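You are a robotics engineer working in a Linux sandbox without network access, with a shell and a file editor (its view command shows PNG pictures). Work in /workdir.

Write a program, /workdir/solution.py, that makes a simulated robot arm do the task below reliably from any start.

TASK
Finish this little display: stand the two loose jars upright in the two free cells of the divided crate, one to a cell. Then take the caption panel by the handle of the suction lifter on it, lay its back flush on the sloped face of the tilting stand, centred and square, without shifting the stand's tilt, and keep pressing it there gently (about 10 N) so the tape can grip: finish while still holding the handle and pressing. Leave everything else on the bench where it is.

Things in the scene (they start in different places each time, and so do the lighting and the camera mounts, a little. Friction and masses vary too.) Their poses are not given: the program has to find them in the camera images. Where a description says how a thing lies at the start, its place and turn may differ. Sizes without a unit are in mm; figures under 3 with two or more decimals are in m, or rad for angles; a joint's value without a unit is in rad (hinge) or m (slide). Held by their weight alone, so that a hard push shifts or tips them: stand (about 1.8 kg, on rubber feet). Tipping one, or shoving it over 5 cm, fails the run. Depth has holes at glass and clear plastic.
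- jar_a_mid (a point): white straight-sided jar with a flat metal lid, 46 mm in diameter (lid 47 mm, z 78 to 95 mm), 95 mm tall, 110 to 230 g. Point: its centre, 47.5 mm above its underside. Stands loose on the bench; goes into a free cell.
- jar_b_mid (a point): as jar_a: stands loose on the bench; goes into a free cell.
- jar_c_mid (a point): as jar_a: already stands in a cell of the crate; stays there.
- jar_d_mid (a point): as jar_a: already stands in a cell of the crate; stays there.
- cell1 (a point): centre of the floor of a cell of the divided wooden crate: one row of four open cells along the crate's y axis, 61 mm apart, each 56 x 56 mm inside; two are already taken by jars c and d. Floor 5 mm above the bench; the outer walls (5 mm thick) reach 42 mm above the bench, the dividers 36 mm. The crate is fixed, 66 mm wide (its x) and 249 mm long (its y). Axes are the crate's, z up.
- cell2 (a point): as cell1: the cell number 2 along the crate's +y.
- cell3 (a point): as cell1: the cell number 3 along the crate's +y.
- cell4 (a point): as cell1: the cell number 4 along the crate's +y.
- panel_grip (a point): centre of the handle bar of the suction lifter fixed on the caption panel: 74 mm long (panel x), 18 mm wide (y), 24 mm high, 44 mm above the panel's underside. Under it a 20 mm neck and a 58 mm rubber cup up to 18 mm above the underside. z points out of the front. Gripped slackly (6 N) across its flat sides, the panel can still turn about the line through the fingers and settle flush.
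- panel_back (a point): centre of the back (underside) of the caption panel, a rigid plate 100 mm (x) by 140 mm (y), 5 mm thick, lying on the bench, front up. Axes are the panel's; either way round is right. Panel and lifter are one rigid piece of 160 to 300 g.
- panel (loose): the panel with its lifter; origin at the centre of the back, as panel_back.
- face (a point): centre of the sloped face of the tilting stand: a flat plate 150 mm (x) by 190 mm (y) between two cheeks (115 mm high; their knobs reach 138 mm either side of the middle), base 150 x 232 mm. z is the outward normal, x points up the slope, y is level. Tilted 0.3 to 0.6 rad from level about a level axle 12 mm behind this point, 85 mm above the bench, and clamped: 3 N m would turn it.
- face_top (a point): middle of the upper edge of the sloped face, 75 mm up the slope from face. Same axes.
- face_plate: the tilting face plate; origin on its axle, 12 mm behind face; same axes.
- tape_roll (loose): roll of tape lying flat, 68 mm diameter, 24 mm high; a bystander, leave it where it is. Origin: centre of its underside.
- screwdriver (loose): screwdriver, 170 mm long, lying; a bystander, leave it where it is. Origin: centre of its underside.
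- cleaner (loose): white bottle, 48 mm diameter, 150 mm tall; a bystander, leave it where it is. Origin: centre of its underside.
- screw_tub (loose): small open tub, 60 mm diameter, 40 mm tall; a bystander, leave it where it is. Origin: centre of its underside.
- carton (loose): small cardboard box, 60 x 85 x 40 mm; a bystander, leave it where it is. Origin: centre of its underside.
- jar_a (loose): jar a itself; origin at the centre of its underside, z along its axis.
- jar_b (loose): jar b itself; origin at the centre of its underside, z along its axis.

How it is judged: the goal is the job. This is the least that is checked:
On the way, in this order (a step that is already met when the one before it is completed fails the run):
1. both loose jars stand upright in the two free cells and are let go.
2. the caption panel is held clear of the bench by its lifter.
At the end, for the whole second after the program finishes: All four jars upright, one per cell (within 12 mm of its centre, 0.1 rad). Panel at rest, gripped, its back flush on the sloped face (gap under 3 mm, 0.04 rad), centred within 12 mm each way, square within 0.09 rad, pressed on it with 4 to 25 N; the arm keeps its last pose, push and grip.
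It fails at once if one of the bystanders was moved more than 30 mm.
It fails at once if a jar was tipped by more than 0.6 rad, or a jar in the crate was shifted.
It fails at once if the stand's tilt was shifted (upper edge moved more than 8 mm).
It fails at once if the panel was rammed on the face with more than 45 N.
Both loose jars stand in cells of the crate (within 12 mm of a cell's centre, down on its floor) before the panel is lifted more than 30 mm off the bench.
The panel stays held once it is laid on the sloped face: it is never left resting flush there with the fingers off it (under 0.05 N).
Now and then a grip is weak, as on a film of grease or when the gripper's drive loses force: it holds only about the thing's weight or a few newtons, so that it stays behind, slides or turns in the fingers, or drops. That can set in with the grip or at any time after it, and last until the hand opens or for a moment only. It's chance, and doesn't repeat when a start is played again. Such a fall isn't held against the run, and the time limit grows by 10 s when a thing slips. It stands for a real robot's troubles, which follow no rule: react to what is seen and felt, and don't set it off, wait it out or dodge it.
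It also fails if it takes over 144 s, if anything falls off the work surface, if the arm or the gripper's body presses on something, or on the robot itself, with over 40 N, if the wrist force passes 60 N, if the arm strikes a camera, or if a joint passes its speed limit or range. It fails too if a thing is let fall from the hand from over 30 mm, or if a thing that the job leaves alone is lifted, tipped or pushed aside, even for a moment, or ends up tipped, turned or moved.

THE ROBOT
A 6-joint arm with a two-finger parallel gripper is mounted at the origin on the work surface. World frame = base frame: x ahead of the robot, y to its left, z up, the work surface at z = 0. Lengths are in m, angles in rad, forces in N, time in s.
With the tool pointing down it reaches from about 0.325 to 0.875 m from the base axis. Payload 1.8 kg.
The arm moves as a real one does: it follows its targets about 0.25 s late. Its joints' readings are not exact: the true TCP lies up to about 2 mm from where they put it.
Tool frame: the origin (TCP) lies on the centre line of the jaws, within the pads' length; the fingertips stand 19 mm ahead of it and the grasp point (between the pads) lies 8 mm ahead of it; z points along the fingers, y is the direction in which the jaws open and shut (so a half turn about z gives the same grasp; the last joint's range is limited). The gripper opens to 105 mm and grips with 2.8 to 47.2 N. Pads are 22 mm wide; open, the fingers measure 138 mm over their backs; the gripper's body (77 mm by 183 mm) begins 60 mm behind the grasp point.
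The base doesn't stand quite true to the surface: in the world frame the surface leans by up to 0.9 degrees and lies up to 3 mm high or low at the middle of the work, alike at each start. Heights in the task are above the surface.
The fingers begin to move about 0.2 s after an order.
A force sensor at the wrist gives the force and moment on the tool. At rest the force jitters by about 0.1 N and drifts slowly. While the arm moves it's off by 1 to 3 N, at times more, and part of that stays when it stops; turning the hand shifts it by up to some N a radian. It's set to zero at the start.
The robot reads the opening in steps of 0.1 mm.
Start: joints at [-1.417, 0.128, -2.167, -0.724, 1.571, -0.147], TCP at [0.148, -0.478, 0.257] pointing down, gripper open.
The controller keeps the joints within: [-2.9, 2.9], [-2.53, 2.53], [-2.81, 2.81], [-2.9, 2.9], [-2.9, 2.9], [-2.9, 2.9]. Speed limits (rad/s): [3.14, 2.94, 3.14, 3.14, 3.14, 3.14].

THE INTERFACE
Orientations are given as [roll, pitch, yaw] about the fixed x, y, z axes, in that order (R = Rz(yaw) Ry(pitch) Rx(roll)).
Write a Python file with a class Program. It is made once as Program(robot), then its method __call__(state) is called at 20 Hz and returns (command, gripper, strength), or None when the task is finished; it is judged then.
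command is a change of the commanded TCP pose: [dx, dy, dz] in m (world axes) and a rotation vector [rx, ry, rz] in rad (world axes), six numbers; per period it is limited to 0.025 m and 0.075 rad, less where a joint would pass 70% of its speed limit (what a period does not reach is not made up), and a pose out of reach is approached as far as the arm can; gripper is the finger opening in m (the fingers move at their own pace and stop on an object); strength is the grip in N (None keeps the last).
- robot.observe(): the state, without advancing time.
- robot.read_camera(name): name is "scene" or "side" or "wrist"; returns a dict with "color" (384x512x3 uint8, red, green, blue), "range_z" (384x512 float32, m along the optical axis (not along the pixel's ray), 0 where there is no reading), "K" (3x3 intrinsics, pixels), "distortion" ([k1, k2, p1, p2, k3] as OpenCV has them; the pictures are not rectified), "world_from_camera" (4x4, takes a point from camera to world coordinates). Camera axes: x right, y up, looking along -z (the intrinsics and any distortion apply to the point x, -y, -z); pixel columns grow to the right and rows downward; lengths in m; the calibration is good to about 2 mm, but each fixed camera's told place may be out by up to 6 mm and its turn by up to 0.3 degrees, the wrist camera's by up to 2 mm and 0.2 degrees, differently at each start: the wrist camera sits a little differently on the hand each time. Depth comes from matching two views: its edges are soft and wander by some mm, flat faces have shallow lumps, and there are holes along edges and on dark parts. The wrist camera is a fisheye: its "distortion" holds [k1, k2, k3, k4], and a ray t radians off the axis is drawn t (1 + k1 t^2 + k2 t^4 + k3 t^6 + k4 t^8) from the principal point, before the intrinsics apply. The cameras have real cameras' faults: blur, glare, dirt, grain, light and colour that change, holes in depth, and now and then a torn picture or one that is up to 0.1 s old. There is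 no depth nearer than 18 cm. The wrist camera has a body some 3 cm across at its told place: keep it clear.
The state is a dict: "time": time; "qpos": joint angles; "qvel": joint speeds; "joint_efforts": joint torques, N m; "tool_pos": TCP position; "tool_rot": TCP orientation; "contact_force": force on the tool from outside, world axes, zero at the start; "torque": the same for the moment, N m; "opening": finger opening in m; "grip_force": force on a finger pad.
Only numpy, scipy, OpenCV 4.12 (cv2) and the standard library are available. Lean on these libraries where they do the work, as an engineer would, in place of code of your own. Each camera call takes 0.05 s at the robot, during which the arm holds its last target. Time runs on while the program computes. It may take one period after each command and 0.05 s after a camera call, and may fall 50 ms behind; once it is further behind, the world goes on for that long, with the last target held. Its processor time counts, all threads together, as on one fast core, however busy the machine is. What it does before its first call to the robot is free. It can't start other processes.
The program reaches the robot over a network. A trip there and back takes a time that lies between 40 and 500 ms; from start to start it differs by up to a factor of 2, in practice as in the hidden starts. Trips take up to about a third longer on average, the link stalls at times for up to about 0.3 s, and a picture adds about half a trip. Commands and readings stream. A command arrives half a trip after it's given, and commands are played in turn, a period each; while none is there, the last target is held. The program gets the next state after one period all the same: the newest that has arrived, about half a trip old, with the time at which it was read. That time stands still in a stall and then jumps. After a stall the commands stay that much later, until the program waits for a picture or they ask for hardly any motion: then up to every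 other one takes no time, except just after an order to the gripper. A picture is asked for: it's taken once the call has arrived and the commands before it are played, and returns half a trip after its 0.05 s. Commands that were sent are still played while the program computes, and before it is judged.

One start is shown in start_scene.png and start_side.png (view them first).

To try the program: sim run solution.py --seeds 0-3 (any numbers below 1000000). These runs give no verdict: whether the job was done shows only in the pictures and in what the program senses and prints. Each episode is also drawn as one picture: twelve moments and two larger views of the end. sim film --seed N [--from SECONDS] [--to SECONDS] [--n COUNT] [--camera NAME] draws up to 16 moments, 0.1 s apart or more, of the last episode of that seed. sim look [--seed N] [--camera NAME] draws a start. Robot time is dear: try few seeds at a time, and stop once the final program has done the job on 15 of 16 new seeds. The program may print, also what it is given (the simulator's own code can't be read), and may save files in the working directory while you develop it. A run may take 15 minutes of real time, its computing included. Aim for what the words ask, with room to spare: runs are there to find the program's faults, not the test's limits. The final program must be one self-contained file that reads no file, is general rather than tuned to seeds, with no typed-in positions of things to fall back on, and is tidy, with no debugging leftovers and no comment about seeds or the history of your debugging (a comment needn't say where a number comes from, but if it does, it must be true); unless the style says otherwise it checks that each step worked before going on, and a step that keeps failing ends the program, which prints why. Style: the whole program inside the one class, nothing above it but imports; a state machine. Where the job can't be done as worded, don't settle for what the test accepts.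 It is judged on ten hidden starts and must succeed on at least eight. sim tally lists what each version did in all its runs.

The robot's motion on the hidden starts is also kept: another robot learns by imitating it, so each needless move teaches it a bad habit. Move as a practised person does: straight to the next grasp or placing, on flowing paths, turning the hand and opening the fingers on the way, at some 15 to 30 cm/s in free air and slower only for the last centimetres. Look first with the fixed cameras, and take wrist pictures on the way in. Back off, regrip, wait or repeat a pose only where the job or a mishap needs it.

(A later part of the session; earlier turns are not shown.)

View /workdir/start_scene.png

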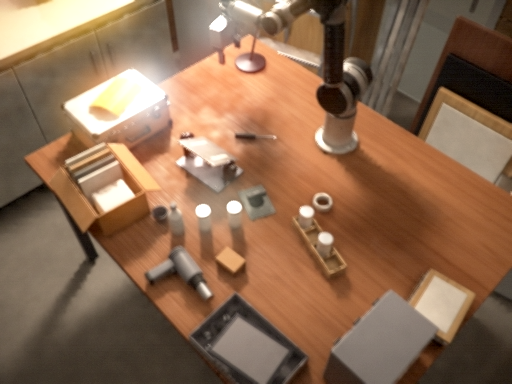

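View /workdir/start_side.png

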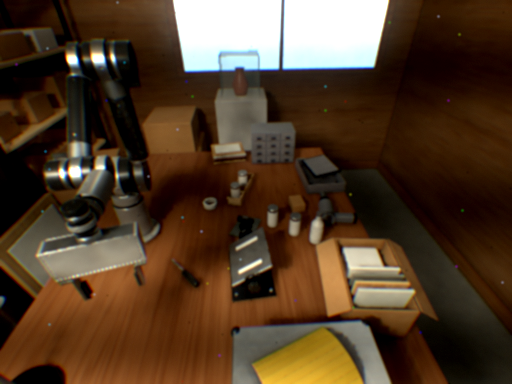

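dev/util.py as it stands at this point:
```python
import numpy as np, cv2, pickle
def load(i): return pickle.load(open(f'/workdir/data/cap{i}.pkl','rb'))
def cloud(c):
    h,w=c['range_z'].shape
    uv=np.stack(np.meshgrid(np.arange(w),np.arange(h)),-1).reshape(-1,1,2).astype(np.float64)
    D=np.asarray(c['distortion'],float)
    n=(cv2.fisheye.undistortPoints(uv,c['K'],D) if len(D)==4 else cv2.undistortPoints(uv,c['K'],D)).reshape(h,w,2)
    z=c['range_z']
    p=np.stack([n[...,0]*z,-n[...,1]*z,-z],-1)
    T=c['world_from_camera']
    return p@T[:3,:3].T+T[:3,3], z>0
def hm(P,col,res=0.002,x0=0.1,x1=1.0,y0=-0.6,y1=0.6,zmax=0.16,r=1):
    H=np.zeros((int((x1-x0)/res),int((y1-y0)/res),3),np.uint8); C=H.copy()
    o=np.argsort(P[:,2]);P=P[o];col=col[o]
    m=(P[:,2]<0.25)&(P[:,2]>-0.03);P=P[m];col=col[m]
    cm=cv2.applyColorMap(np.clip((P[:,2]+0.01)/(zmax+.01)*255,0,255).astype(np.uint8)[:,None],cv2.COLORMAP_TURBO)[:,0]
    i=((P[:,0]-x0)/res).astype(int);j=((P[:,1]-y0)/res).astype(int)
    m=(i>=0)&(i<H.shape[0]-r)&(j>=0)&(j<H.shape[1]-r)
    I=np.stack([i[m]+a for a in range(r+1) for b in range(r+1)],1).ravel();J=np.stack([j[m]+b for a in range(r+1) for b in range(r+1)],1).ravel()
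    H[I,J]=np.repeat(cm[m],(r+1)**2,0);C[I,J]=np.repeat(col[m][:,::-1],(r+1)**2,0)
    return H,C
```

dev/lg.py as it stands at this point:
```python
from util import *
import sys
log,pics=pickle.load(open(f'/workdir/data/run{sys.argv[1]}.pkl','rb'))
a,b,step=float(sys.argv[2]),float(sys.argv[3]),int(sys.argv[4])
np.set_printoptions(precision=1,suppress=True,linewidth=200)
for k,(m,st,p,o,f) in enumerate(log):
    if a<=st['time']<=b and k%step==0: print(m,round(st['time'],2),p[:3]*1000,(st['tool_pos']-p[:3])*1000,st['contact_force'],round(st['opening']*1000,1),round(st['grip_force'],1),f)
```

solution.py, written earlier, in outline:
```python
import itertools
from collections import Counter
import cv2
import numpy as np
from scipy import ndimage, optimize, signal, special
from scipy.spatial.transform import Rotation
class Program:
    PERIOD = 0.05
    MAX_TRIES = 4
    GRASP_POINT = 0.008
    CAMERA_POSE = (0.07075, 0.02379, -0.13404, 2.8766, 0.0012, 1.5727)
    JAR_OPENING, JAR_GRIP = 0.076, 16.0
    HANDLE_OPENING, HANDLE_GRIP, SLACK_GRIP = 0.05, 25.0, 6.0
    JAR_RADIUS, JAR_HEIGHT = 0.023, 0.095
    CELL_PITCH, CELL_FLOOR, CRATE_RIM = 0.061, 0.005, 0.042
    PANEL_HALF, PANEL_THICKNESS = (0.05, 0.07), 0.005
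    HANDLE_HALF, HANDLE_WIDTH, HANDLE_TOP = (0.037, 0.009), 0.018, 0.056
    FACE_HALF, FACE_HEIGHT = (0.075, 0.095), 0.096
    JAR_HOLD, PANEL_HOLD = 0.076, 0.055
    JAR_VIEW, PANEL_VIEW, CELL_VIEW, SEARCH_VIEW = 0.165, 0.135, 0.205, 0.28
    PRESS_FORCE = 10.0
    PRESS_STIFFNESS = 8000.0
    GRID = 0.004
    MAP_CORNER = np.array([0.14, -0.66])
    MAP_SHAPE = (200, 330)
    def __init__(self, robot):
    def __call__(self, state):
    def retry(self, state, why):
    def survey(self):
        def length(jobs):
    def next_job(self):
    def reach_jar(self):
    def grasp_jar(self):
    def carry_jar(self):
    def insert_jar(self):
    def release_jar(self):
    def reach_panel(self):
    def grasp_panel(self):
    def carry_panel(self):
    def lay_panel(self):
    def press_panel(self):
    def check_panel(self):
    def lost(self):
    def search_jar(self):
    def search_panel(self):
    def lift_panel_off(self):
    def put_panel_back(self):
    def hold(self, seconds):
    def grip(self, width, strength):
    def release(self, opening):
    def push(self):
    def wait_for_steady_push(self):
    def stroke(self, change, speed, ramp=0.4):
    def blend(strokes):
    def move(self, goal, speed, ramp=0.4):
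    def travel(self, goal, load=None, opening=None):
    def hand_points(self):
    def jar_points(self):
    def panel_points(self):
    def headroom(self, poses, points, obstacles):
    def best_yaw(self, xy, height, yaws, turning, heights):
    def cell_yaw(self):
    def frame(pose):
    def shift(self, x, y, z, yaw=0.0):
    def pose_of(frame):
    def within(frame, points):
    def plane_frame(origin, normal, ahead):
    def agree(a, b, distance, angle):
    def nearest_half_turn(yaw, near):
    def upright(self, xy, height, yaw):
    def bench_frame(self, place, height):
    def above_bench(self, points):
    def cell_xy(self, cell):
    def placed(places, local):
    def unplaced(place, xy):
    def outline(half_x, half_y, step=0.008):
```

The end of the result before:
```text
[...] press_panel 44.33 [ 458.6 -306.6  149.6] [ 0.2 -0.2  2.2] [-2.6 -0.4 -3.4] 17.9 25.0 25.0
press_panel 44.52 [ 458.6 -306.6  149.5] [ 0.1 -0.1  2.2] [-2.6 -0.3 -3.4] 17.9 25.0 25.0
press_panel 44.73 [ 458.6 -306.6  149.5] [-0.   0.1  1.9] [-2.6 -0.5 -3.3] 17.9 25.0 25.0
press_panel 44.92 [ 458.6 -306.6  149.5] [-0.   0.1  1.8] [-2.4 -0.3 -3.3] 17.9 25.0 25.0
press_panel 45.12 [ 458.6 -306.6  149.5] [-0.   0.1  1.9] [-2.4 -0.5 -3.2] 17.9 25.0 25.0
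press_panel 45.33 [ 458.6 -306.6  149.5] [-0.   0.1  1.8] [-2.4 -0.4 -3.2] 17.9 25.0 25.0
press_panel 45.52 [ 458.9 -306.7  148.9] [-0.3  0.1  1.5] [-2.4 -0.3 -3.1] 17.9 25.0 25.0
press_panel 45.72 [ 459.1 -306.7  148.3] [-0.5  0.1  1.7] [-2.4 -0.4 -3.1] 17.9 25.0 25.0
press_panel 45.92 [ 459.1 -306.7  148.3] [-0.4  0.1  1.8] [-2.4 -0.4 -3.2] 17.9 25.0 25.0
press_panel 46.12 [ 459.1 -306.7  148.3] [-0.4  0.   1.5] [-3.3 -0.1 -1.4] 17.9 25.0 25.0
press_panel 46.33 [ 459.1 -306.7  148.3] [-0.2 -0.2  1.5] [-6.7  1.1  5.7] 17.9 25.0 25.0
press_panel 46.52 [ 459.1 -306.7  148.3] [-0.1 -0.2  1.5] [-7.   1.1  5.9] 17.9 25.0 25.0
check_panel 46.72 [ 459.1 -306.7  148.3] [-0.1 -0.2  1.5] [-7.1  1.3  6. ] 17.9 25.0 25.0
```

```bash
cd /workdir; cat > dev/ev.py <<'E'
from util import *
import sys; sys.path.insert(0,'/workdir')
from solution import *
np.set_printoptions(precision=1,suppress=True,linewidth=200)
class R:
    def read_camera(s,n): return s.p
def setup(p,ctx):
    r=R();r.p=p;P=Program(r)
    for k,v in ctx.items(): setattr(P,k,v)
    return P
def run(i): return pickle.load(open(f'/workdir/data/run{i}.pkl','rb'))
def survey(a,b):
    P=Program(None);P.pose=np.array([.148,-.478,.257,np.pi,0,-1.27]);P.map_bench([a,b]);return P
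if __name__=='__main__':
  for i in map(int,sys.argv[1:]):
    log,pics=run(i);print('run',i)
    for n,m,t,p,c in pics:
        if n!='wrist': continue
        P=setup(p,c);v=P.wrist_view()
        lagv=(v['hand'][:3,3]-c['pose'][:3])*1000
        if m=='carry_jar':
            P.crate=P.fit_crate(v);o=[]
            for k in range(4):
                l=P.top_points(v,P.cell_xy(k),.1,.028)
                f=None if l is None else P.fit_outline(v,P.bench_frame([*l.mean(0),0],.1),(.0235,.0235),.0235,.003)
                o.append('-' if f is None else str((f[:2,3]-P.cell_xy(k))@v['hand'][:2,:2]*1000))
            print('  cell',c['cell'],'lag',lagv,'foot',P.fit_held_jar(v)*1000,*o)
        if m=='reach_jar': print('  jar lag',lagv,'corr',(P.fit_lid(v,c['jar'])-c['jar'])*1000)
        if m=='carry_panel':
            face=P.fit_face(v,P.face,.015);h=P.fit_held_panel(v,P.frame([0,0,.055,np.pi,0,0]));fl=(face@h)[:3,3];nn=face[:3,2]
            L=[l for l in log if l[1]['time']>t+2.2 and l[0] in('lay_panel','press_panel')]
            k=next(k for k in range(8,len(L)) if (L[k][1]['contact_force']-L[k-6][1]['contact_force'])@nn>2)
            print('  contact at measured gap %.1f'%((L[k][1]['tool_pos']-fl)@nn*1000),'lag',lagv)
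    f=[(l[1]['contact_force'],l[1]['tool_pos'][2]-l[2][2]) for l in log if l[0]=='insert_jar']
E
cd dev; python3 ev.py 0 1 2 3 4 5 6
```

```text
run 0
  jar lag [ 1.5 -2.   5.8] corr [ 4.5 -2.8]
  cell 3 lag [ 0.1 -2.5  1. ] foot [-1.1  0.2] - [0.5 0. ] [1.  1.7] -
  jar lag [-1.   0.6  1.1] corr [ 2.6 -0.1]
  cell 0 lag [ 2.  -2.4 -0. ] foot [-1.9  0.6] - - - -
  contact at measured gap -0.4 lag [-0.3  5.4  1.6]
run 1
  jar lag [-0.2 -1.3  3.7] corr [-2.2 -3. ]
  cell 3 lag [ 0.3  0.8 -0.1] foot [ 0.2 -0.5] [-1.3  1.4] [-0.9  1.6] - -
  jar lag [-2.9 -5.8  0.5] corr [-2.3 -2. ]
  cell 2 lag [ 0.6  1.2 -0. ] foot [-0.2 -0.2] [-0.1  1.1] [0.4 0.8] - -
  contact at measured gap 0.1 lag [ 1.9 -4.3  1.1]
run 2
  jar lag [ 0.9 -0.9  5.3] corr [1.9 1. ]
  cell 2 lag [0.1 3.2 0.9] foot [-2.3 -0.9] - - - [0.  0.3]
  jar lag [-1.9 -1.8  1.8] corr [-1.5  0.2]
  cell 0 lag [ 1.   5.2 -1.1] foot [-1.9 -0.5] - [0.8 0. ] [1.4 0.1] [-1.1  0.6]
  contact at measured gap 0.1 lag [ 0.  -2.3  1.2]
  contact at measured gap 0.0 lag [ 1.2 -0.6  0. ]
run 3
  jar lag [ 0.3 -1.2  4.3] corr [4.3 1.8]
  cell 1 lag [ 1.  -1.9  1.5] foot [-2.4 -0.2] - - - -
  jar lag [-0.9  0.7  1.2] corr [4.5 3.3]
  cell 0 lag [ 0.8 -1.8  0.2] foot [-4.7  0.1] - - - -
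  contact at measured gap -0.2 lag [3.4 2.  2.1]
  contact at measured gap -0.2 lag [ 1.2 -0.8  0.9]
  contact at measured gap -0.3 lag [ 1.2 -0.8  0.9]
run 4
  jar lag [ 1.2 -1.9  5.4] corr [ 1.4 -1.4]
  cell 1 lag [ 0.3 -3.1  1.1] foot [-1.8 -0.1] - - - [0.2 0.1]
  jar lag [-1.2  1.5  1.4] corr [6.  1.1]
  cell 2 lag [-0.1 -2.6  0.9] foot [-4.   0.6] - - - [1.1 0.3]
  contact at measured gap -0.6 lag [ 1.3 -0.8  2. ]
  contact at measured gap -0.7 lag [ 1.1 -0.9  0.5]
  contact at measured gap -0.7 lag [ 1.1 -0.9  0.4]
  contact at measured gap -0.7 lag [ 1.1 -0.8  0.4]
run 5
  jar lag [ 1.  -1.5  5.2] corr [-3.6  0.6]
  cell 0 lag [ 0.3 -2.7  0.9] foot [-1.6 -0. ] - [ 0.1 -0.5] - [-1.7  1.8]
  jar lag [-0.2  0.3  1.3] corr [-7.8  0.8]
  cell 2 lag [ 1.3 -3.1  0.3] foot [-1.7  0.1] - - - [-0.   1.7]
  contact at measured gap -0.5 lag [1.3 1.7 1.3]
run 6
  jar lag [ 1.3 -0.9  5.5] corr [ 1.  -1.9]
  cell 3 lag [-0.2  1.5  0.7] foot [-0.3  0.3] [-1.1  0.7] [-0.5  1.2] - -
  jar lag [-1.2 -2.6  0.8] corr [1.  2.4]
  cell 2 lag [0.5 2.3 1. ] foot [-2.3  0.3] [ 0.1 -0.1] [0.3 0.7] - -
  contact at measured gap -0.3 lag [ 0.3 -2.   2. ]
  contact at measured gap -0.3 lag [ 1.  -0.7  0.6]
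```

```bash
cd /workdir/dev; cat > v6.py <<'E'
from ev import *
ims=[]
def proj(p,W):
    T=p['world_from_camera'];q=(W-T[:3,3])@T[:3,:3]*[1,-1,-1]
    return cv2.fisheye.projectPoints(q[:,None].copy(),np.zeros(3),np.zeros(3),p['K'],np.asarray(p['distortion']))[0][:,0]
a=np.linspace(0,2*np.pi,50)
for i in (3,4,1):
    log,pics=run(i)
    for n,m,t,p,c in pics:
        if m!='carry_jar': continue
        P=setup(p,c);v=P.wrist_view();P.crate=P.fit_crate(v);f=P.fit_held_jar(v);H=v['hand']
        im=cv2.resize(p['color'][100:310,150:310,::-1],None,fx=4,fy=4,interpolation=cv2.INTER_CUBIC)
        def dr(W,col):
            for q in proj(p,W): cv2.circle(im,tuple(((q-[150,100]+.5)*4).astype(int).tolist()),1,col,-1)
        for z in(.077,-.018): dr(np.c_[f[0]+.023*np.cos(a),f[1]+.023*np.sin(a),a*0+z]@H[:3,:3].T+H[:3,3],(0,0,255))
        xy=P.placed(P.crate,P.outline(.033,.1245,.004));dr(np.c_[xy,xy@P.bench[:2]+P.bench[2]+.042],(255,0,0))
        for k in range(4):
            xy=P.placed([*P.cell_xy(k),P.crate[2]],P.outline(.028,.028,.004));dr(np.c_[xy,xy@P.bench[:2]+P.bench[2]+.039],(0,255,0))
        ims.append(im)
        q=P.within(H,v['points']);q=q[(np.linalg.norm(q[:,:2],axis=1)<.035)&(q[:,2]<.085)]
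        print(i,f*1000,len(q),np.percentile(q[:,2],[2,50,98])*1000, [round(1000*np.median(np.linalg.norm(q[abs(q[:,2]-z)<.004,:2]-f,axis=1)),1) for z in(.05,.058,.066,.074,.08)])
cv2.imwrite('/workdir/pics/w.png',np.vstack([np.hstack(ims[:3]),np.hstack(ims[3:])]))
E
python3 v6.py 2>/dev/null; python3 lg.py 3 22.5 25.5 2; python3 lg.py 3 17.6 20.5 3
```

View /workdir/pics/w.png

```text
3 [-2.4 -0.2] 344 [38.2 53.2 80.2] [np.float64(23.1), np.float64(23.1), np.float64(22.8), np.float64(22.3), np.float64(21.7)]
3 [-4.7  0.1] 370 [37.4 53.9 80.9] [np.float64(23.0), np.float64(23.0), np.float64(23.1), np.float64(22.3), np.float64(21.8)]
4 [-1.8 -0.1] 339 [38.6 54.9 78. ] [np.float64(23.1), np.float64(23.0), np.float64(23.1), np.float64(22.5), np.float64(22.0)]
4 [-4.   0.6] 354 [38.  53.7 78.8] [np.float64(23.1), np.float64(23.0), np.float64(23.0), np.float64(22.2), np.float64(21.5)]
1 [ 0.2 -0.5] 331 [38.6 54.4 79.7] [np.float64(23.2), np.float64(23.1), np.float64(23.0), np.float64(22.5), np.float64(21.8)]
1 [-0.2 -0.2] 333 [38.  53.6 81.6] [np.float64(23.1), np.float64(23.0), np.float64(23.0), np.float64(22.5), np.float64(22.2)]
insert_jar 22.63 [478.1 314.8 203.4] [ 0.2 -0.8  1. ] [-0.4  1.1 -1.5] 45.6 16.0 16.0
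insert_jar 22.73 [478.  314.6 199.9] [ 0.2 -0.4  4.6] [-0.3  1.1 -1.5] 45.6 16.0 16.0
insert_jar 22.83 [477.9 314.  190.9] [ 0.2  0.2 13.7] [-0.4  1.1 -1.7] 45.6 16.0 16.0
insert_jar 22.93 [477.8 313.1 177.1] [ 0.4  1.2 27.5] [-0.4  1.1 -1.8] 45.6 16.0 16.0
insert_jar 23.03 [477.6 312.1 161.8] [ 0.5  2.2 42.7] [-0.3  1.2 -1.7] 45.6 16.0 16.0
insert_jar 23.13 [477.5 311.2 146.9] [ 0.6  3.1 57.6] [-0.3  1.2 -1.6] 45.6 16.0 16.0
insert_jar 23.23 [477.4 310.4 133.9] [ 0.8  3.9 70.7] [-0.3  1.1 -1.7] 45.6 16.0 16.0
insert_jar 23.33 [477.3 310.  123.1] [ 0.9  4.3 81.6] [-0.2  1.2 -1.8] 45.6 16.0 16.0
insert_jar 23.43 [477.3 309.9 115.8] [ 1.3  4.6 89.3] [-0.6  1.2 -1.2] 45.6 16.0 16.0
insert_jar 23.53 [477.3 309.9 110. ] [ 1.8  4.8 91.5] [-0.6  1.5 -1. ] 45.6 16.0 16.0
insert_jar 23.63 [477.3 309.9 104.1] [ 1.1  4.5 85.1] [-0.3  1.  -2. ] 45.6 16.0 16.0
insert_jar 23.73 [477.3 309.9  98.2] [ 0.4  4.2 76.5] [ 0.2  0.7 -0.8] 45.6 16.0 16.0
insert_jar 23.83 [477.3 309.9  92.3] [-0.2  3.9 67.8] [ 0.5  1.  -0.7] 45.6 16.0 16.0
insert_jar 23.93 [477.3 309.9  86.4] [-0.8  3.6 60. ] [-0.5  0.4 -2.7] 45.6 16.0 16.0
insert_jar 24.03 [477.3 309.9  80.8] [-1.3  3.3 53.4] [ 0.4  1.9 -1.4] 45.6 16.0 16.0
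insert_jar 24.13 [477.3 309.9  77.9] [-1.7  3.2 46.8] [-0.2  1.5 -1.5] 45.6 16.0 16.0
insert_jar 24.23 [477.3 309.9  77.6] [-1.7  3.1 39.4] [-0.3  1.4 -1.9] 45.6 16.0 16.0
insert_jar 24.33 [477.3 309.9  77.6] [-1.3  2.4 32.7] [-0.4  1.3 -1.8] 45.6 16.0 16.0
insert_jar 24.43 [477.3 309.9  77.6] [-0.6  1.2 26.2] [ 0.1  1.  -2.1] 45.6 16.0 16.0
insert_jar 24.53 [477.3 309.9  77.6] [-0.2  0.4 20. ] [-0.9  1.5 -1.8] 45.6 16.0 16.0
insert_jar 24.63 [477.3 309.9  77.6] [ 0.  -0.1 13.8] [-0.7  1.4 -2. ] 45.6 16.0 16.0
release_jar 24.73 [477.3 309.9  77.6] [ 0.  -0.4  7.9] [ 0.2  1.5 -1.9] 45.6 16.0 16.0
release_jar 24.83 [477.3 309.9  77.6] [-0.2 -0.6  3.5] [-0.4  0.9 -1.9] 45.6 16.0 16.0
release_jar 24.93 [477.3 309.9  77.6] [ 0.8 -0.1  3.2] [-4.6 -0.7 11.1] 45.6 16.1 16.0
release_jar 25.03 [477.3 309.9  77.6] [ 1.1 -0.   3.2] [-4.3 -0.8 10.8] 45.6 16.1 16.0
release_jar 25.13 [477.3 309.9  77.6] [1.3 0.1 3.2] [-4.3 -0.7 11.9] 45.6 16.1 16.0
release_jar 25.23 [477.3 309.9  77.6] [1.4 0.1 3.2] [-4.5 -0.7 12.3] 45.6 16.1 16.0
release_jar 25.33 [477.3 309.9  77.6] [1.4 0.1 3.2] [-4.5 -0.8 12.3] 45.6 16.1 16.0
reach_panel 25.43 [477.3 309.9  78.1] [1.2 0.  2.2] [0.  1.2 0.6] 53.4 0.0 16.0
grasp_jar 17.72 [652.1 116.1 160.1] [-0.1 -0.3  2.5] [-0.2  1.5  0.1] 76.0 0.0 16.0
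grasp_jar 17.87 [652.7 116.5 148.2] [-0.6 -0.9 14.3] [-0.3  1.5  0.1] 76.0 0.0 16.0
grasp_jar 18.01 [653.8 117.3 125.8] [-1.8 -1.8 36.6] [-0.3  1.5  0. ] 76.0 0.0 16.0
grasp_jar 18.17 [655.  118.2 102. ] [-3.  -2.8 60.5] [-0.3  1.5  0.1] 76.0 0.0 16.0
grasp_jar 18.32 [656.1 119.   82.1] [-4.  -3.5 80.2] [-0.4  1.4 -0. ] 76.0 0.0 16.0
grasp_jar 18.47 [656.4 119.3  74.5] [-4.9 -3.9 84.5] [-1.1  1.4  0.2] 76.0 0.0 16.0
grasp_jar 18.62 [656.5 119.3  74.2] [-1.5 -3.6 75.6] [-0.6  1.8  0.5] 76.0 0.0 16.0
grasp_jar 18.77 [656.5 119.3  74.2] [ 0.7 -3.5 55.7] [-0.5  1.4  0.1] 76.0 0.0 16.0
grasp_jar 18.91 [656.5 119.3  74.2] [ 1.4 -3.4 33.3] [-0.6  1.2  0.2] 76.0 0.0 16.0
grasp_jar 19.07 [656.5 119.3  74.2] [ 1.2 -3.5 12.4] [-0.6  1.2 -0.4] 76.0 0.0 16.0
grasp_jar 19.22 [656.5 119.3  74.2] [ 0.5 -3.5  3.4] [-0.7  1.1 -0.1] 76.0 0.0 16.0
grasp_jar 19.37 [656.5 119.3  74.2] [ 1.1 -3.4  2.7] [-0.5  1.3  0.2] 59.9 0.0 16.0
carry_jar 19.52 [656.5 119.3  76.1] [ 1.2 -2.4  0.7] [-0.2  0.5  1.6] 45.6 16.0 16.0
carry_jar 19.67 [656.5 119.3  91. ] [  1.2  -1.3 -14.2] [-0.3 -0.7  5.2] 45.6 16.0 16.0
carry_jar 19.82 [656.5 119.3 119. ] [  1.2  -1.  -42.3] [-0.4 -0.9  6.9] 45.6 16.0 16.0
carry_jar 19.97 [656.5 119.3 148.9] [  1.2  -1.  -72.2] [-0.4 -0.9  6.9] 45.6 16.0 16.0
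carry_jar 20.12 [654.9 121.  178.4] [   2.7   -2.7 -101.7] [-0.4 -0.9  7. ] 45.6 16.0 16.0
carry_jar 20.27 [642.1 135.  198.8] [  15.3  -16.6 -122. ] [0.7 0.7 1.3] 45.6 16.0 16.0
carry_jar 20.42 [618.2 161.2 203.7] [  35.9  -43.1 -118.1] [ 0.   0.9 -2.8] 45.6 16.0 16.0
```

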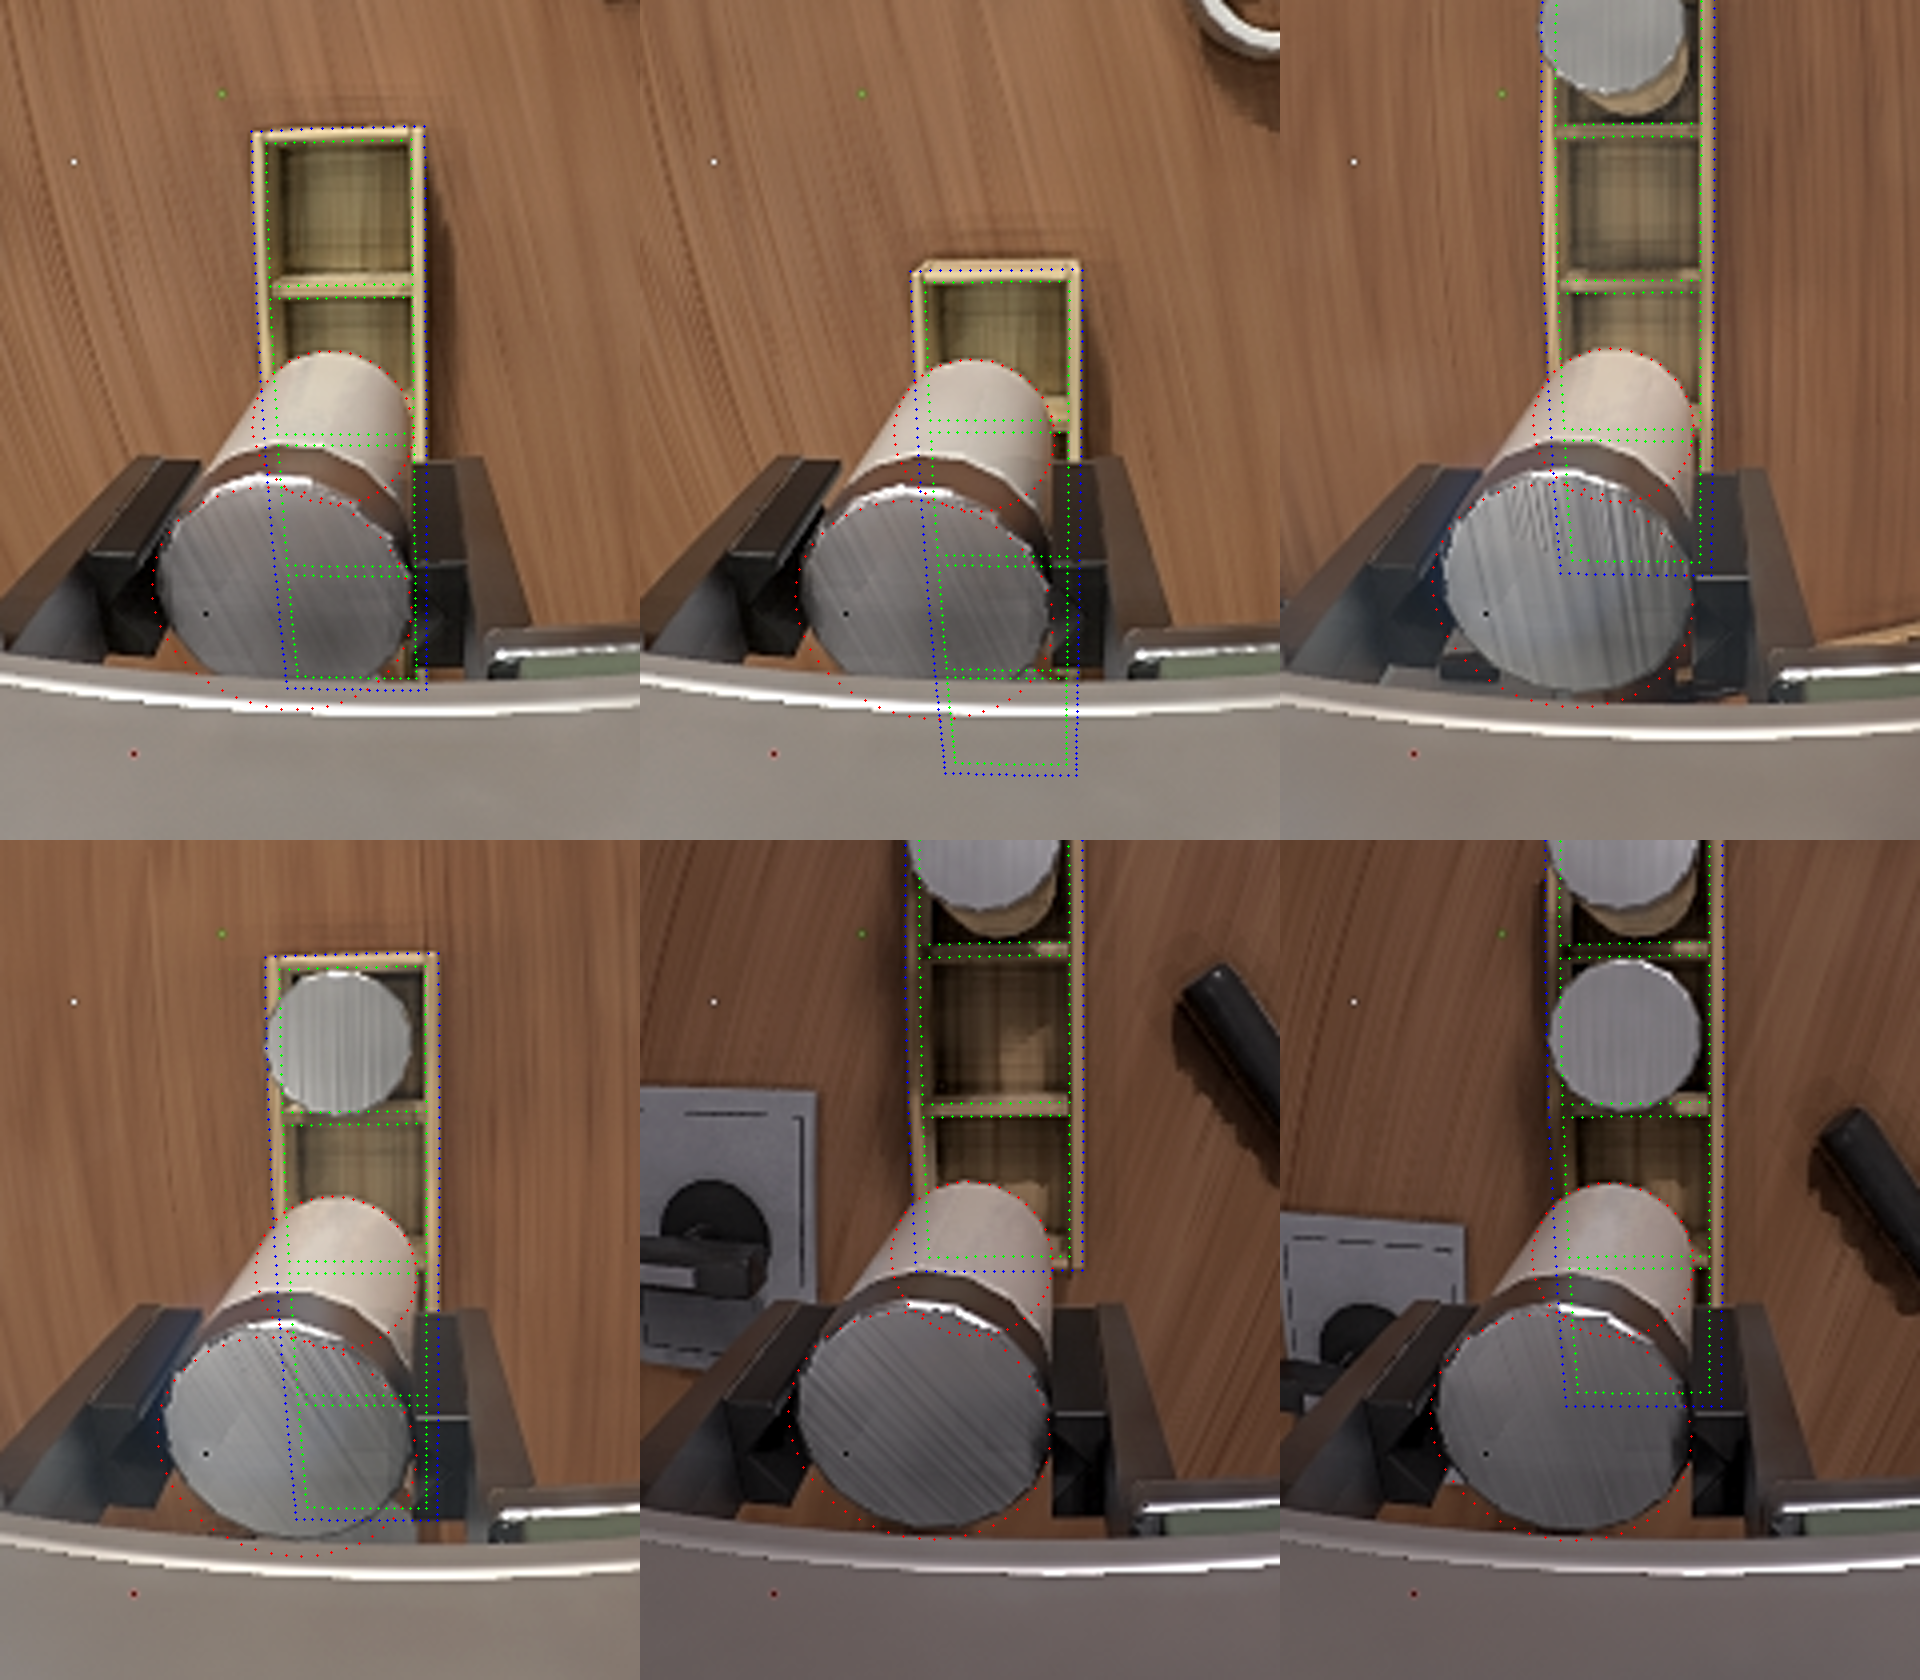

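```bash
cd /workdir/dev; cat > v7.py <<'E'
from ev import *
ims=[]
for i,which in ((3,0),(3,1),(0,1),(4,1)):
    log,pics=run(i)
    n,m,t,p,c=[x for x in pics if x[1]=='carry_jar'][which]
    P=setup(p,c);v=P.wrist_view();P.crate=P.fit_crate(v)
    L=P.unplaced(P.crate,v['points'][:,:2]);h=P.above_bench(v['points']);e=P.unplaced(P.crate,v['eye'][:2]);print(e)
    im=np.zeros((400,1800,3),'u1')
    for k in range(5):
        for s in(-1,1): x=int(900+((k-2)*.061+s*.0025)*6000);cv2.line(im,(x,0),(x,400),(0,90,0))
    for (x,y),z in zip(L,h):
        if abs(x)<.022 and abs(y)<.15 and z<.055: cv2.circle(im,(int(900+y*6000),int(370-z*6000)),1,(255,255,255),-1)
    ims.append(im)
cv2.imwrite('/workdir/pics/w.png',np.vstack(ims))
E
python3 v7.py
```

View /workdir/pics/w.png

```text
[-0.  -0.1]
[-0.  -0.2]
[-0.  -0.2]
[0.  0.1]
```

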